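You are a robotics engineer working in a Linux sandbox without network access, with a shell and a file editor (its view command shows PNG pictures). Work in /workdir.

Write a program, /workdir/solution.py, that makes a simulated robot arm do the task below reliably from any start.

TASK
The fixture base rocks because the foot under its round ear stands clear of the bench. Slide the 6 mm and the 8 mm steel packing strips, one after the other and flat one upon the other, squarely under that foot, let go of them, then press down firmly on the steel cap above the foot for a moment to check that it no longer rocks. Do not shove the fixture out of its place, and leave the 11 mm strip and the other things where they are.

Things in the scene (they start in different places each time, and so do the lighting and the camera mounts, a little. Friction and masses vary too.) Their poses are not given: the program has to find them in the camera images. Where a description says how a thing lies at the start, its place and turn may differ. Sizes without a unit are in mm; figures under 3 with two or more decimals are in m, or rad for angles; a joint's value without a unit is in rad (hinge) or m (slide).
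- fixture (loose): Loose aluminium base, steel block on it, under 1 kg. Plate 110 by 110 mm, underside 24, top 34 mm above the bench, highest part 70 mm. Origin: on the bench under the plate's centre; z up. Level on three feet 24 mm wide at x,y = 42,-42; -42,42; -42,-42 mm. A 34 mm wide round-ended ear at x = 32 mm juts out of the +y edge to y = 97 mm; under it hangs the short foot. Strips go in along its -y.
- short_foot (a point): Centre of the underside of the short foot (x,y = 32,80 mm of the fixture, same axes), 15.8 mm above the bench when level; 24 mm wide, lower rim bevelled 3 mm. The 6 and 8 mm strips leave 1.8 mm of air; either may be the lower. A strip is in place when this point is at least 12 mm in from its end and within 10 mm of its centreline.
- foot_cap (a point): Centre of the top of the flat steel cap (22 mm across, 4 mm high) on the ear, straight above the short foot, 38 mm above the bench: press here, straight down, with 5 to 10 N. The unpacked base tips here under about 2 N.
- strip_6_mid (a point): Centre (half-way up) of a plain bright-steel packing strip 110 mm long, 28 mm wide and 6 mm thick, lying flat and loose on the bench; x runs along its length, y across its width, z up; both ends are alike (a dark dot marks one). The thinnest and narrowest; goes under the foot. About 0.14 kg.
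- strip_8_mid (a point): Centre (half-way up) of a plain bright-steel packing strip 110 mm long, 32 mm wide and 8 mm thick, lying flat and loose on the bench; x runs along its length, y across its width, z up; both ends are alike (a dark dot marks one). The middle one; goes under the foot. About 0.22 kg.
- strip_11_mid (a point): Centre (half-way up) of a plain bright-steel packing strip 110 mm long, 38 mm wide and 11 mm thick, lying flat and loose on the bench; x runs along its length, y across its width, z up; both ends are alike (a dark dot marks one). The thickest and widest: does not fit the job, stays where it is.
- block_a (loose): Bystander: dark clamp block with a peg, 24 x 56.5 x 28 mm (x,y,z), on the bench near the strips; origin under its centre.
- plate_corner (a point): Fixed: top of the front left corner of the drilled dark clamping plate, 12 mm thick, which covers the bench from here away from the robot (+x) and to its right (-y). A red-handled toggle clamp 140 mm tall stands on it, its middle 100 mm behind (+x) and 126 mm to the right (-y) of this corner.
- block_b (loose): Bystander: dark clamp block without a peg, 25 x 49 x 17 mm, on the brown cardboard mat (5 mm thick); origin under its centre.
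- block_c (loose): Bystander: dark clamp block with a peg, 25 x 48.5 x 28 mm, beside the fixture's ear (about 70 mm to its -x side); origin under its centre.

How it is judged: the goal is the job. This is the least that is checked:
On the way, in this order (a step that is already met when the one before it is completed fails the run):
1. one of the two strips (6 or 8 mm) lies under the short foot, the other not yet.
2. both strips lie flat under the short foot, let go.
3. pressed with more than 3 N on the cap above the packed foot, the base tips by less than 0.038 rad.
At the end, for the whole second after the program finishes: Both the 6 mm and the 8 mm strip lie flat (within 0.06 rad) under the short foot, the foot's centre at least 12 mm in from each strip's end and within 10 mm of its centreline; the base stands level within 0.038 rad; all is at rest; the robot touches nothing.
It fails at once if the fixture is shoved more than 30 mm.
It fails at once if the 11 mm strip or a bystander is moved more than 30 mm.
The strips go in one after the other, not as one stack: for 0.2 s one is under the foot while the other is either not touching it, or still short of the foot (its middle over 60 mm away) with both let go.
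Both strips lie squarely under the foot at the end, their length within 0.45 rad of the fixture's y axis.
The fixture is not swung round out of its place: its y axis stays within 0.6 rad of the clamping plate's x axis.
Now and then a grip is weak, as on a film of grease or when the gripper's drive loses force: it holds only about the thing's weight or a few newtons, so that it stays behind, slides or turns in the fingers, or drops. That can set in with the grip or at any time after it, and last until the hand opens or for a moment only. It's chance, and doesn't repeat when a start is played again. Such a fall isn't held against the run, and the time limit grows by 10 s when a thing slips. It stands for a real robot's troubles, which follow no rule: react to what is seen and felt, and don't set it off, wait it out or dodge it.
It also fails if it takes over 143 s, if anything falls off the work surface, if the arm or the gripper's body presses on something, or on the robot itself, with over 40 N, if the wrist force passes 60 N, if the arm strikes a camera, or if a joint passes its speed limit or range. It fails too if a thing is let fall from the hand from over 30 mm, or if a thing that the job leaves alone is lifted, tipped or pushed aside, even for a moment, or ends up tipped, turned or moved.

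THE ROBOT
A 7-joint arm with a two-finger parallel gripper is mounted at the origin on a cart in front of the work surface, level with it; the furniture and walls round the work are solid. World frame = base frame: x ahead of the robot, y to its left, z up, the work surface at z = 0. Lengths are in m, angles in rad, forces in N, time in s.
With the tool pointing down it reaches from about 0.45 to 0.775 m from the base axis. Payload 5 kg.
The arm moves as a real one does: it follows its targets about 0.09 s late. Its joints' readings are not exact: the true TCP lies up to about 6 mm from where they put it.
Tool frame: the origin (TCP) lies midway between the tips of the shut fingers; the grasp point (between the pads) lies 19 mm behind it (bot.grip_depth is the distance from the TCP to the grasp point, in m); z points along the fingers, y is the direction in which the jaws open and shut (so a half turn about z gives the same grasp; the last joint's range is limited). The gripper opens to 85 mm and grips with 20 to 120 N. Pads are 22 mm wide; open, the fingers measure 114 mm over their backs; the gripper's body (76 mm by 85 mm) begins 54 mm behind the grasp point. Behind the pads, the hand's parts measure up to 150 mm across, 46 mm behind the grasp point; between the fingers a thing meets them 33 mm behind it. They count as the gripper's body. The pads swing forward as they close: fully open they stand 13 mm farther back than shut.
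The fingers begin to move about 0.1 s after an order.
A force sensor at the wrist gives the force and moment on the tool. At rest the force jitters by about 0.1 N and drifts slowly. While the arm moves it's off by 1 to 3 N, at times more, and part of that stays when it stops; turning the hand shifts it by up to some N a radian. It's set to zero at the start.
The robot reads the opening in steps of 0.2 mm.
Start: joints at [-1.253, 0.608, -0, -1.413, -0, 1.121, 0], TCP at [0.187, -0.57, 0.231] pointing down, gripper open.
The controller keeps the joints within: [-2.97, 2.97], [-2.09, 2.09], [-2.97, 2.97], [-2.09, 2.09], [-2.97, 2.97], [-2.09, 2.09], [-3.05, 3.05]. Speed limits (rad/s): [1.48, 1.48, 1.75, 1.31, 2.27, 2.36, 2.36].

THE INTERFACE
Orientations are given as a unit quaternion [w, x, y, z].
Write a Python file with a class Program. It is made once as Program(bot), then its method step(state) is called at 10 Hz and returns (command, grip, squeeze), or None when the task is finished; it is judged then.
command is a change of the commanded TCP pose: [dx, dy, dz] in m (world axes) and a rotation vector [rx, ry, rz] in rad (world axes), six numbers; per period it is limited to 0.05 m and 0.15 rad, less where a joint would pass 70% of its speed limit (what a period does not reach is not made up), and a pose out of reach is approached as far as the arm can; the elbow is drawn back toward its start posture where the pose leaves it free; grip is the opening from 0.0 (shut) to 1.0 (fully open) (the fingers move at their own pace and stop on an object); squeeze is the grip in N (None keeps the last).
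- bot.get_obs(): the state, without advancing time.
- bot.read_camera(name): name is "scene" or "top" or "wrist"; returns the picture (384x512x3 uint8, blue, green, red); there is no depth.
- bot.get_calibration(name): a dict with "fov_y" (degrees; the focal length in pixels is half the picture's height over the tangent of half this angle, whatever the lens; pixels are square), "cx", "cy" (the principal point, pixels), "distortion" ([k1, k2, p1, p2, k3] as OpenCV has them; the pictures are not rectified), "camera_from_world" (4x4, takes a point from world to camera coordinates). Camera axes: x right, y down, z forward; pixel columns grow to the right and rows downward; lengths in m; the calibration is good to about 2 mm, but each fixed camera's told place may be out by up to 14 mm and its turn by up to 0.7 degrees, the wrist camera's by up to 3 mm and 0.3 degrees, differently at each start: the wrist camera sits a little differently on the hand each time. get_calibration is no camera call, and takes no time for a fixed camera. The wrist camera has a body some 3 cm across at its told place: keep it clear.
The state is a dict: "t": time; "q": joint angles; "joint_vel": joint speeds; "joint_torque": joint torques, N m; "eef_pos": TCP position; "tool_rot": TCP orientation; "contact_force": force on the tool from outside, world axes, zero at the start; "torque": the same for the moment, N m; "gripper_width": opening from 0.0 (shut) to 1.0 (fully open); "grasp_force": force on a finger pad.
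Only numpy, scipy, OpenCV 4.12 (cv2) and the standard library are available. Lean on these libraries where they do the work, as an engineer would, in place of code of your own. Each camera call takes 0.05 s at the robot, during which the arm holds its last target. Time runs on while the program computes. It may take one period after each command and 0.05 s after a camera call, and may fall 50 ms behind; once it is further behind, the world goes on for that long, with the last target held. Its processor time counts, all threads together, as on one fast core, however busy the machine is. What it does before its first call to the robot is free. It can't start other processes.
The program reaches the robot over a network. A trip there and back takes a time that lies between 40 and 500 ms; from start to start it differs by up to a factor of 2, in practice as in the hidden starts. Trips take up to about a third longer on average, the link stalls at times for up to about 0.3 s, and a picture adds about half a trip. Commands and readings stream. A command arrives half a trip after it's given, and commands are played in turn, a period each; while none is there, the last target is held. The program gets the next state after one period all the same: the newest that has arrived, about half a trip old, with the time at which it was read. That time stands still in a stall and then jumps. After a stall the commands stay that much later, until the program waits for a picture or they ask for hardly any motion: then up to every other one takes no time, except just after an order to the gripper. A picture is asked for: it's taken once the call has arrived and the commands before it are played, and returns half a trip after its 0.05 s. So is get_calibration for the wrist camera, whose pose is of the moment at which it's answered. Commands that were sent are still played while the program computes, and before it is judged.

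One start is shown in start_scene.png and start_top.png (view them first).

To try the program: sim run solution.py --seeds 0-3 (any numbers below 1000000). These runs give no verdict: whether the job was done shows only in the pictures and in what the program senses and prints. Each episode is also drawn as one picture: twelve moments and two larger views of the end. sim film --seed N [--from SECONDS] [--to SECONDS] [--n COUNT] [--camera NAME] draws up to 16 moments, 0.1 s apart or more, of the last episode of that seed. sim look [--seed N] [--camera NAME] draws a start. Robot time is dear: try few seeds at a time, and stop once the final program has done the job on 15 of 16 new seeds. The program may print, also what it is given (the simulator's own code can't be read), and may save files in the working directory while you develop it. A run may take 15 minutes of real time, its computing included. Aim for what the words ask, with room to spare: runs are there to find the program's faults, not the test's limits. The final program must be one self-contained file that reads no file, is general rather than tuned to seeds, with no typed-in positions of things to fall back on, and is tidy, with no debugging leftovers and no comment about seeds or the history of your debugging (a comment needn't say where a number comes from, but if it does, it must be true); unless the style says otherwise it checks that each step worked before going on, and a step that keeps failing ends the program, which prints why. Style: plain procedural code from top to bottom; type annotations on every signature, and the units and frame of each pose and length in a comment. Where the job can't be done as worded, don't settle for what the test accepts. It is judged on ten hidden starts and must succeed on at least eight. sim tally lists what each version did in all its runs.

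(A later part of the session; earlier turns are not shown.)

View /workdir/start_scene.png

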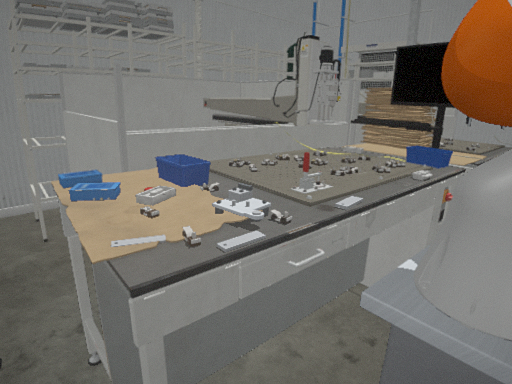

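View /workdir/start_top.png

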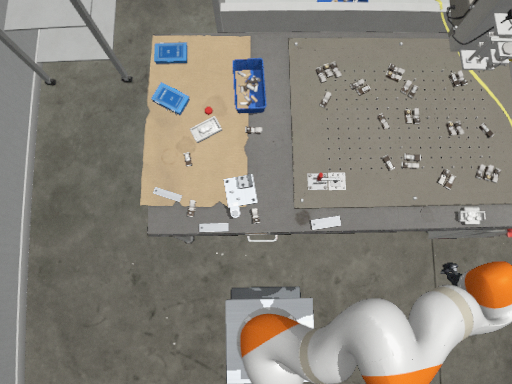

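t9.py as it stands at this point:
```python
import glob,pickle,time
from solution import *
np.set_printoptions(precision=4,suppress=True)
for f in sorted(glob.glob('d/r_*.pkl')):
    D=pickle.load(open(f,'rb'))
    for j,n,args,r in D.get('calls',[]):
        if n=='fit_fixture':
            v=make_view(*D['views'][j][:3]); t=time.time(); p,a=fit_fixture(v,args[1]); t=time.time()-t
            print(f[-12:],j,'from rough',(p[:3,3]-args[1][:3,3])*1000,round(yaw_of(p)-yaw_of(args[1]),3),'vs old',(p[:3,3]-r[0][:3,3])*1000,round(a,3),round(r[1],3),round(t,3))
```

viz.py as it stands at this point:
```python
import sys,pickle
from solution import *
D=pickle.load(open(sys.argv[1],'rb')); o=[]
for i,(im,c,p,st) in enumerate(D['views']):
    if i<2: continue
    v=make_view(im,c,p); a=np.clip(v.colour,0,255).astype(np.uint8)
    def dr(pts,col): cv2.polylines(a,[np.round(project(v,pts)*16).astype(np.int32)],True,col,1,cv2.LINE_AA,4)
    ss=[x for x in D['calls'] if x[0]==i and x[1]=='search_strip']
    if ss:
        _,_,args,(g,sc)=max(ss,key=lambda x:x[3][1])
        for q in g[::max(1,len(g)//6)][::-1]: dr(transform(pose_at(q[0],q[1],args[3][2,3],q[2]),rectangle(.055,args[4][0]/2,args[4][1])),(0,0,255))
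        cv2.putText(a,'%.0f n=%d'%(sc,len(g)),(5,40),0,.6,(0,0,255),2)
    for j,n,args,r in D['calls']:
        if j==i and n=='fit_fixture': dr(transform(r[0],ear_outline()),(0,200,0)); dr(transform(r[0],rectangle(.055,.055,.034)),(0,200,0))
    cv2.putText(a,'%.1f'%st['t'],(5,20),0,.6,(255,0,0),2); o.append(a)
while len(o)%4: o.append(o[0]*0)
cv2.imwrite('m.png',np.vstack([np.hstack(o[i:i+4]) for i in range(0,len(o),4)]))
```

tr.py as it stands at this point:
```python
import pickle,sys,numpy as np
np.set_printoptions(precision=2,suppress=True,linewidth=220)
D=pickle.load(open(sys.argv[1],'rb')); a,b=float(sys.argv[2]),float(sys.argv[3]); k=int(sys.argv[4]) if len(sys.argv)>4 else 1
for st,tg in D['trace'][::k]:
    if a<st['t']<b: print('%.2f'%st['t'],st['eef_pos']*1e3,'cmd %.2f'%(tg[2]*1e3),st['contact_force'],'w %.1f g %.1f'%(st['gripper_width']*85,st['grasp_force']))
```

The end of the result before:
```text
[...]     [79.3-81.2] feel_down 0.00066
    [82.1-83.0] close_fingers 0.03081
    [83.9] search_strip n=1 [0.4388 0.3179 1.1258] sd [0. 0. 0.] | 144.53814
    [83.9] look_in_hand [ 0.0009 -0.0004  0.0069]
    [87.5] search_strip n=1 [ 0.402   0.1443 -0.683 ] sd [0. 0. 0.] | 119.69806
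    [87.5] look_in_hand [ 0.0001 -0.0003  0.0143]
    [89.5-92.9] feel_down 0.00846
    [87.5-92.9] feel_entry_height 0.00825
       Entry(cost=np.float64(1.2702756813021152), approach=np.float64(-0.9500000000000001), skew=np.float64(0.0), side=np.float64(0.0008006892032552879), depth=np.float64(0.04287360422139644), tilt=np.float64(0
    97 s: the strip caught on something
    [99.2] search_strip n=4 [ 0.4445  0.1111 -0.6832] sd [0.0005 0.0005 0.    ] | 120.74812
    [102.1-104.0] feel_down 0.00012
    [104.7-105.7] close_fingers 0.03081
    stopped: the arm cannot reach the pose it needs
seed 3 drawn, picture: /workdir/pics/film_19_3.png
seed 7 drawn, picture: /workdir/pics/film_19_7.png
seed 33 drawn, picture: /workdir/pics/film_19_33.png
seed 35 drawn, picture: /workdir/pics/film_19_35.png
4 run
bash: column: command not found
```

```bash
cd /workdir && python3 t9.py | awk '{print $1,$2,$(NF-2),$(NF-1),$NF}' | paste - - - - ; python3 viz.py d/r_17992197114_3752.pkl;  python3 tr.py d/r_17992197114_3752.pkl 90 113 2;  python3 tr.py d/r_17992197114_3752.pkl 39 44 2
```

View /workdir/m.png

View /workdir/pics/film_19_35.png

```text
086_2923.pkl 2 0.277 0.278 0.11	973_3101.pkl 2 0.278 0.278 0.105	464_3157.pkl 2 0.277 0.277 0.106	464_3157.pkl 6 0.274 0.274 0.107
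464_3157.pkl 10 0.249 0.25 0.106	718_3242.pkl 2 0.303 0.303 0.103	718_3242.pkl 7 0.284 0.284 0.102	718_3242.pkl 13 0.271 0.271 0.102
718_3242.pkl 14 0.272 0.271 0.103	720_3239.pkl 2 0.296 0.296 0.109	720_3239.pkl 6 0.27 0.27 0.103	720_3240.pkl 2 0.294 0.294 0.072
720_3240.pkl 6 0.271 0.272 0.073	914_3474.pkl 2 0.296 0.296 0.075	914_3474.pkl 6 0.27 0.27 0.073	914_3474.pkl 10 0.263 0.263 0.078
914_3474.pkl 11 0.264 0.264 0.077	914_3475.pkl 2 0.294 0.294 0.072	914_3475.pkl 6 0.274 0.273 0.071	914_3475.pkl 10 0.267 0.267 0.071
914_3475.pkl 11 0.268 0.268 0.07	797_3559.pkl 2 0.265 0.265 0.073	797_3559.pkl 6 0.267 0.267 0.072	797_3559.pkl 10 0.258 0.258 0.073
797_3559.pkl 11 0.259 0.259 0.071	797_3561.pkl 2 0.259 0.259 0.11	797_3561.pkl 6 0.294 0.294 0.112	797_3561.pkl 10 0.288 0.291 0.107
797_3561.pkl 11 0.292 0.293 0.108	798_3557.pkl 2 0.289 0.289 0.082	798_3557.pkl 6 0.287 0.287 0.062	798_3557.pkl 10 0.279 0.279 0.07
798_3557.pkl 11 0.279 0.279 0.075	798_3558.pkl 2 0.296 0.105 0.074	113_3749.pkl 2 0.278 0.278 0.078	113_3749.pkl 6 0.273 0.273 0.075
113_3749.pkl 10 0.248 0.248 0.08	113_3749.pkl 11 0.249 0.249 0.069	114_3747.pkl 2 0.297 0.297 0.071	114_3747.pkl 6 0.279 0.279 0.068
114_3747.pkl 10 0.284 0.284 0.066	114_3747.pkl 11 0.283 0.283 0.069	114_3752.pkl 2 0.286 0.286 0.073	114_3752.pkl 9 0.291 0.291 0.07
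118_3748.pkl 2 0.283 0.283 0.067	118_3748.pkl 6 0.266 0.266 0.082	118_3748.pkl 10 0.261 0.261 0.068	118_3748.pkl 11 0.262 0.262 0.066
90.12 [387.39 156.2   10.85] cmd 10.41 [-0.01 -0.02 -2.79] w 30.8 g 29.9
90.26 [387.39 156.18  10.8 ] cmd 10.35 [ 0.01 -0.04 -2.65] w 30.8 g 29.9
90.52 [387.4  156.17  10.61] cmd 10.16 [ 0.1   0.1  -2.57] w 30.8 g 29.9
90.70 [387.39 156.18  10.35] cmd 9.90 [ 0.2   0.46 -2.61] w 30.8 g 29.9
90.93 [387.4  156.18  10.24] cmd 9.79 [ 0.41  0.22 -2.87] w 30.8 g 29.9
91.15 [387.38 156.22   9.98] cmd 9.53 [ 0.28  0.13 -2.82] w 30.8 g 29.9
91.33 [387.42 156.13   9.84] cmd 9.39 [ 0.42  0.17 -2.47] w 30.8 g 29.9
91.53 [387.4  156.18   9.7 ] cmd 9.25 [ 0.43 -0.04 -2.84] w 30.8 g 29.9
91.67 [387.4  156.18   9.51] cmd 9.06 [ 0.41  0.41 -2.89] w 30.8 g 29.9
91.88 [387.4  156.18   9.34] cmd 8.89 [ 0.46  0.19 -2.57] w 30.8 g 29.9
92.11 [387.41 156.18   9.14] cmd 8.69 [ 0.34  0.58 -2.48] w 30.8 g 29.9
92.33 [387.41 156.17   8.97] cmd 8.52 [ 0.24  0.32 -1.88] w 30.8 g 30.0
92.52 [387.41 156.17   8.82] cmd 8.37 [ 0.34  0.28 -1.6 ] w 30.8 g 30.0
92.73 [387.42 156.17   8.6 ] cmd 8.15 [ 0.15 -0.21 -1.38] w 30.8 g 30.1
92.92 [387.43 156.16   8.46] cmd 9.16 [-0.01 -0.33 -0.95] w 30.8 g 30.1
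93.13 [387.43 156.2    8.27] cmd 9.16 [ 0.38  0.31 -0.66] w 30.8 g 30.1
93.34 [387.43 156.18   8.14] cmd 9.16 [ 0.37 -0.4  -0.66] w 30.8 g 30.1
93.55 [388.62 155.21   9.11] cmd 9.16 [-0.54  1.   -2.03] w 30.8 g 30.0
93.72 [392.2  152.29   9.13] cmd 9.16 [ 0.73  0.09 -1.84] w 30.8 g 30.0
93.92 [392.85 151.74   9.13] cmd 9.16 [ 0.14  0.35 -1.63] w 30.8 g 30.0
94.15 [392.84 151.76   9.13] cmd 9.16 [ 0.02  0.08 -1.41] w 30.8 g 30.0
94.32 [392.85 151.76   9.13] cmd 9.16 [ 0.22  0.13 -1.7 ] w 30.8 g 30.0
94.53 [392.95 151.67   9.13] cmd 9.16 [ 0.31  0.4  -1.66] w 30.8 g 30.0
94.70 [393.86 150.94   9.13] cmd 9.16 [ 0.24  0.2  -1.97] w 30.8 g 30.0
94.92 [396.29 148.96   9.13] cmd 9.16 [-0.1   0.39 -2.14] w 30.8 g 30.0
95.15 [399.41 146.42   9.13] cmd 9.16 [ 0.05  0.06 -1.69] w 30.8 g 30.0
95.31 [401.42 144.78   9.13] cmd 9.16 [-0.41  0.05 -1.34] w 30.8 g 30.0
95.54 [403.35 143.21   9.13] cmd 9.16 [ 0.08  0.19 -1.94] w 30.8 g 30.0
95.71 [403.83 142.82   9.13] cmd 9.16 [-0.   -0.03 -1.72] w 30.8 g 30.0
95.93 [406.25 140.87   9.13] cmd 9.16 [-0.4   0.94 -1.38] w 30.8 g 30.0
96.12 [410.9  137.09   9.14] cmd 9.16 [-0.56  0.76 -1.6 ] w 30.8 g 30.1
96.31 [416.87 132.25   9.14] cmd 9.16 [-0.56  0.75 -0.59] w 30.8 g 30.1
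96.54 [425.25 125.45   9.16] cmd 9.16 [-0.48  0.29  1.09] w 30.8 g 30.3
96.71 [430.37 121.32   9.19] cmd 9.16 [-1.14  0.55  2.56] w 30.8 g 30.5
96.94 [436.1  116.69   9.23] cmd 9.16 [-1.02  0.97  5.56] w 30.8 g 30.7
97.12 [438.24 114.97   9.26] cmd 9.16 [-1.03  1.31  6.77] w 30.8 g 30.9
97.28 [436.39 116.5    9.26] cmd 9.16 [ 2.17 -1.6   3.41] w 30.8 g 30.6
97.53 [429.48 122.11   9.21] cmd 9.16 [-0.11  0.25 -0.41] w 32.2 g 0.0
97.66 [429.25 122.19   9.16] cmd 26.43 [ 0.22 -0.25 -0.16] w 36.9 g 0.0
97.93 [429.24 122.19   9.16] cmd 54.38 [ 0.27 -0.04 -0.34] w 36.9 g 0.0
98.15 [429.15 122.16  12.08] cmd 64.31 [ 0.29  0.36 -2.62] w 36.9 g 0.0
98.26 [429.13 122.15  22.28] cmd 94.46 [ 0.5   0.13 -0.72] w 36.9 g 0.0
98.55 [429.4  122.25  56.85] cmd 113.09 [ 0.62 -0.36  0.37] w 36.9 g 0.0
98.72 [425.82 124.83  69.14] cmd 113.09 [ 0.77  0.38 -1.2 ] w 51.4 g 0.0
98.95 [415.15 133.83 101.92] cmd 113.09 [-0.8   0.47  2.29] w 82.6 g 0.0
99.13 [411.55 136.78 112.83] cmd 113.09 [-0.06  0.34  0.37] w 85.1 g 0.0
99.88 [411.31 136.79 113.09] cmd 93.09 [ 0.01  0.27 -0.49] w 85.1 g 0.0
100.11 [411.31 136.79 113.09] cmd 60.74 [ 0.05  0.08 -0.14] w 85.1 g 0.0
100.27 [411.72 136.72 106.86] cmd 55.21 [ 0.19 -0.83  2.08] w 76.3 g 0.0
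100.50 [412.99 135.99  72.17] cmd 55.21 [ 0.48  0.4  -0.98] w 48.2 g 0.0
100.63 [413.3  135.59  57.96] cmd 55.21 [-0.14  0.31 -2.05] w 47.9 g 0.0
100.91 [413.55 135.59  55.2 ] cmd 41.79 [ 0.12  0.24 -0.27] w 47.9 g 0.0
101.07 [413.56 135.6   55.21] cmd 14.95 [ 0.21  0.04 -0.02] w 47.9 g 0.0
101.28 [413.62 135.67  53.31] cmd 1.53 [0.36 0.54 0.9 ] w 47.9 g 0.0
101.51 [413.71 135.64  31.93] cmd 1.53 [-0.16  0.01  0.18] w 47.9 g 0.0
101.67 [413.55 135.58  12.11] cmd 1.53 [0.03 0.6  0.06] w 47.9 g 0.0
101.88 [413.45 135.56   1.67] cmd 1.53 [ 0.36 -0.32 -0.58] w 47.9 g 0.0
102.04 [413.56 135.55   1.52] cmd 1.53 [-0.13  0.08 -0.16] w 47.9 g 0.0
102.28 [413.56 135.6    1.53] cmd 1.13 [-0.09 -0.17 -0.29] w 47.9 g 0.0
102.47 [413.56 135.59   1.53] cmd 1.03 [-0.14 -0.07 -0.13] w 47.9 g 0.0
102.67 [413.55 135.62   1.35] cmd 0.85 [-0.29 -0.17 -0.04] w 47.9 g 0.0
102.90 [413.56 135.6    1.04] cmd 0.54 [-0.08 -0.2  -0.18] w 47.9 g 0.0
103.02 [413.56 135.58   1.  ] cmd 0.50 [-0.14  0.31  0.08] w 47.9 g 0.0
103.31 [413.56 135.59   0.66] cmd 0.30 [-0.04 -0.09  0.12] w 47.9 g 0.0
103.48 [413.54 135.65   0.62] cmd 0.12 [-0.27  0.15 -0.01] w 47.9 g 0.0
103.68 [413.56 135.6    0.5 ] cmd 0.00 [-0.16 -0.05  0.02] w 47.9 g 0.0
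103.84 [413.57 135.6    0.32] cmd -0.18 [-0.06 -0.2   0.24] w 47.9 g 0.0
104.06 [413.59 135.57   0.09] cmd 3.22 [-0.92 -0.46  5.12] w 47.9 g 2.4
104.30 [413.6  135.62   0.05] cmd 3.22 [-1.72 -0.28  9.36] w 47.9 g 4.6
104.46 [413.56 135.54   0.86] cmd 3.22 [-0.03  0.22 -0.01] w 47.9 g 0.0
104.71 [413.58 135.6    3.21] cmd 3.22 [-0.01 -0.14  0.18] w 47.9 g 0.0
104.87 [413.56 135.6    3.22] cmd 3.22 [-0.06 -0.16 -0.25] w 47.9 g 0.0
105.09 [413.56 135.6    3.22] cmd 3.22 [ 0.03  0.1  -0.11] w 47.9 g 0.0
105.30 [413.56 135.6    3.22] cmd 3.22 [ 0.13  0.04 -0.09] w 34.3 g 0.0
105.44 [413.54 135.59   3.24] cmd 3.22 [-0.43  0.04  1.82] w 30.8 g 32.5
105.68 [413.54 135.59   3.24] cmd 3.92 [-0.64  0.16  1.83] w 30.8 g 32.5
105.91 [413.54 135.59   3.24] cmd 3.92 [-0.25 -0.11  1.49] w 30.8 g 32.5
106.11 [413.54 135.59   3.29] cmd 3.92 [-0.41 -0.38  1.05] w 30.8 g 32.5
106.31 [412.98 134.98   3.88] cmd 3.92 [ 0.31  0.83 -1.91] w 30.8 g 32.1
106.50 [409.59 130.75   3.9 ] cmd 3.92 [ 0.01  0.57 -0.83] w 30.8 g 32.2
106.63 [405.6  125.78   3.94] cmd 3.92 [1.03 1.06 1.58] w 30.8 g 32.5
106.89 [396.5  114.36   4.1 ] cmd 6.77 [0.7  3.03 9.77] w 30.8 g 33.4
107.10 [392.44 107.35   3.86] cmd 15.31 [ 0.03  4.27 16.7 ] w 30.8 g 34.1
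107.29 [392.34 104.85   3.6 ] cmd 15.31 [-0.53  4.07 18.24] w 30.8 g 34.1
107.50 [392.46 104.5   10.02] cmd 15.31 [ 0.51 -0.25 -2.19] w 30.8 g 32.0
107.71 [392.7  104.57  14.41] cmd 15.31 [-0.09 -0.13 -2.58] w 30.8 g 32.0
107.91 [392.65 104.54  14.44] cmd 15.31 [-0.   -0.13 -2.89] w 30.8 g 32.0
108.09 [392.65 104.54  14.44] cmd 15.31 [-0.12 -0.25 -2.7 ] w 30.8 g 32.0
108.25 [392.65 104.54  14.44] cmd 15.31 [-0.1  -0.06 -3.  ] w 30.8 g 32.0
108.51 [392.65 104.54  14.44] cmd 15.31 [-0.21 -0.13 -2.74] w 30.8 g 32.0
108.66 [392.65 104.54  14.44] cmd 15.31 [-0.06 -0.25 -2.98] w 30.8 g 32.0
108.90 [392.65 104.54  14.44] cmd 15.31 [ 0.   -0.24 -2.65] w 30.8 g 32.0
109.10 [392.65 104.54  14.44] cmd 15.31 [-0.04 -0.19 -2.83] w 30.8 g 32.0
109.29 [392.67 104.54  14.51] cmd 15.31 [-0.22  0.06 -2.61] w 30.8 g 32.0
109.49 [392.72 104.54  14.63] cmd 15.31 [ 0.18 -0.09 -2.63] w 30.8 g 32.0
109.69 [392.72 104.54  14.63] cmd 15.31 [ 0.12 -0.08 -2.37] w 30.8 g 32.0
109.82 [392.72 104.54  14.63] cmd 15.31 [ 0.02 -0.22 -2.6 ] w 30.8 g 32.0
110.10 [392.72 104.54  14.63] cmd 14.97 [ 0.06  0.06 -2.39] w 30.8 g 32.0
110.31 [392.72 104.54  14.64] cmd 15.31 [-0.09 -0.11 -2.49] w 30.8 g 32.0
110.51 [392.72 104.54  14.63] cmd 15.31 [-0.03 -0.33 -2.96] w 30.8 g 32.0
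110.68 [392.72 104.54  14.64] cmd 15.31 [-0.03  0.17 -2.95] w 30.8 g 32.0
110.90 [392.73 104.51  14.64] cmd 15.31 [-0.14 -0.11 -2.67] w 30.8 g 32.0
111.04 [392.72 104.54  14.64] cmd 15.31 [-0.12 -0.14 -2.62] w 30.8 g 32.0
111.30 [392.72 104.54  14.64] cmd 15.31 [-0.29 -0.2  -2.38] w 30.8 g 32.0
39.03 [517.3  189.41  -1.3 ] cmd -1.80 [-0.37  0.23  0.09] w 60.0 g 0.0
39.23 [517.31 189.41  -1.44] cmd -1.94 [-0.22  0.05 -0.03] w 60.0 g 0.0
39.43 [517.33 189.41  -1.61] cmd 1.10 [-1.02 -0.35  3.78] w 60.0 g 2.0
39.64 [517.35 189.41  -1.67] cmd 4.23 [-3.13 -0.56 10.03] w 60.0 g 5.1
39.81 [517.37 189.41  -1.7 ] cmd 4.23 [-4.1  -1.33 15.04] w 60.0 g 7.6
40.01 [517.29 189.4    2.35] cmd 4.23 [-0.2   0.06  0.22] w 60.0 g 0.0
40.23 [517.32 189.41   4.23] cmd 4.23 [-0.14 -0.23 -0.22] w 60.0 g 0.0
40.38 [517.31 189.41   4.23] cmd 4.23 [ 0.04  0.11 -0.21] w 60.0 g 0.0
40.62 [517.3  189.41   4.23] cmd 4.23 [-0.08  0.04 -0.25] w 60.0 g 0.0
40.84 [517.31 189.4    4.23] cmd 4.23 [-0.07  0.   -0.26] w 47.3 g 0.0
41.04 [517.31 189.41   4.23] cmd 4.23 [0.02 0.28 0.07] w 33.3 g 0.0
41.25 [517.38 189.43   4.36] cmd 4.23 [-0.96 -0.39  5.71] w 26.7 g 29.4
41.39 [517.38 189.44   4.32] cmd 11.23 [-0.21  0.11  3.14] w 26.7 g 30.3
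41.65 [517.36 189.43   4.26] cmd 18.23 [-0.1   0.36  0.96] w 27.1 g 19.1
41.84 [517.21 189.37   5.84] cmd 18.23 [ 0.08  0.25 -2.15] w 27.1 g 17.5
42.05 [517.34 189.42  15.06] cmd 18.23 [-0.56  0.12  0.55] w 7.3 g 0.0
42.24 [517.35 189.42  18.21] cmd 18.23 [ 0.12  0.03 -0.24] w 0.0 g 0.0
42.43 [517.31 189.41  18.23] cmd 18.23 [ 0.19  0.14 -0.31] w 0.0 g 0.0
42.60 [517.3  189.41  18.23] cmd 18.23 [-0.02  0.23 -0.05] w 14.5 g 0.0
42.83 [517.31 189.4   18.23] cmd 23.00 [ 0.06 -0.12  0.12] w 33.1 g 0.0
43.02 [517.3  189.41  18.23] cmd 50.95 [ 0.21 -0.01 -0.23] w 33.1 g 0.0
43.23 [517.3  189.4   18.28] cmd 68.23 [ 0.15  0.15 -0.66] w 33.1 g 0.0
43.38 [517.12 189.34  25.65] cmd 83.94 [-0.74  0.06 -1.89] w 33.1 g 0.0
43.64 [517.45 189.45  59.74] cmd 109.36 [-0.14  0.21  1.62] w 33.1 g 0.0
43.85 [517.66 192.71  72.25] cmd 113.70 [-0.26 -2.11 -1.85] w 40.0 g 0.0
```

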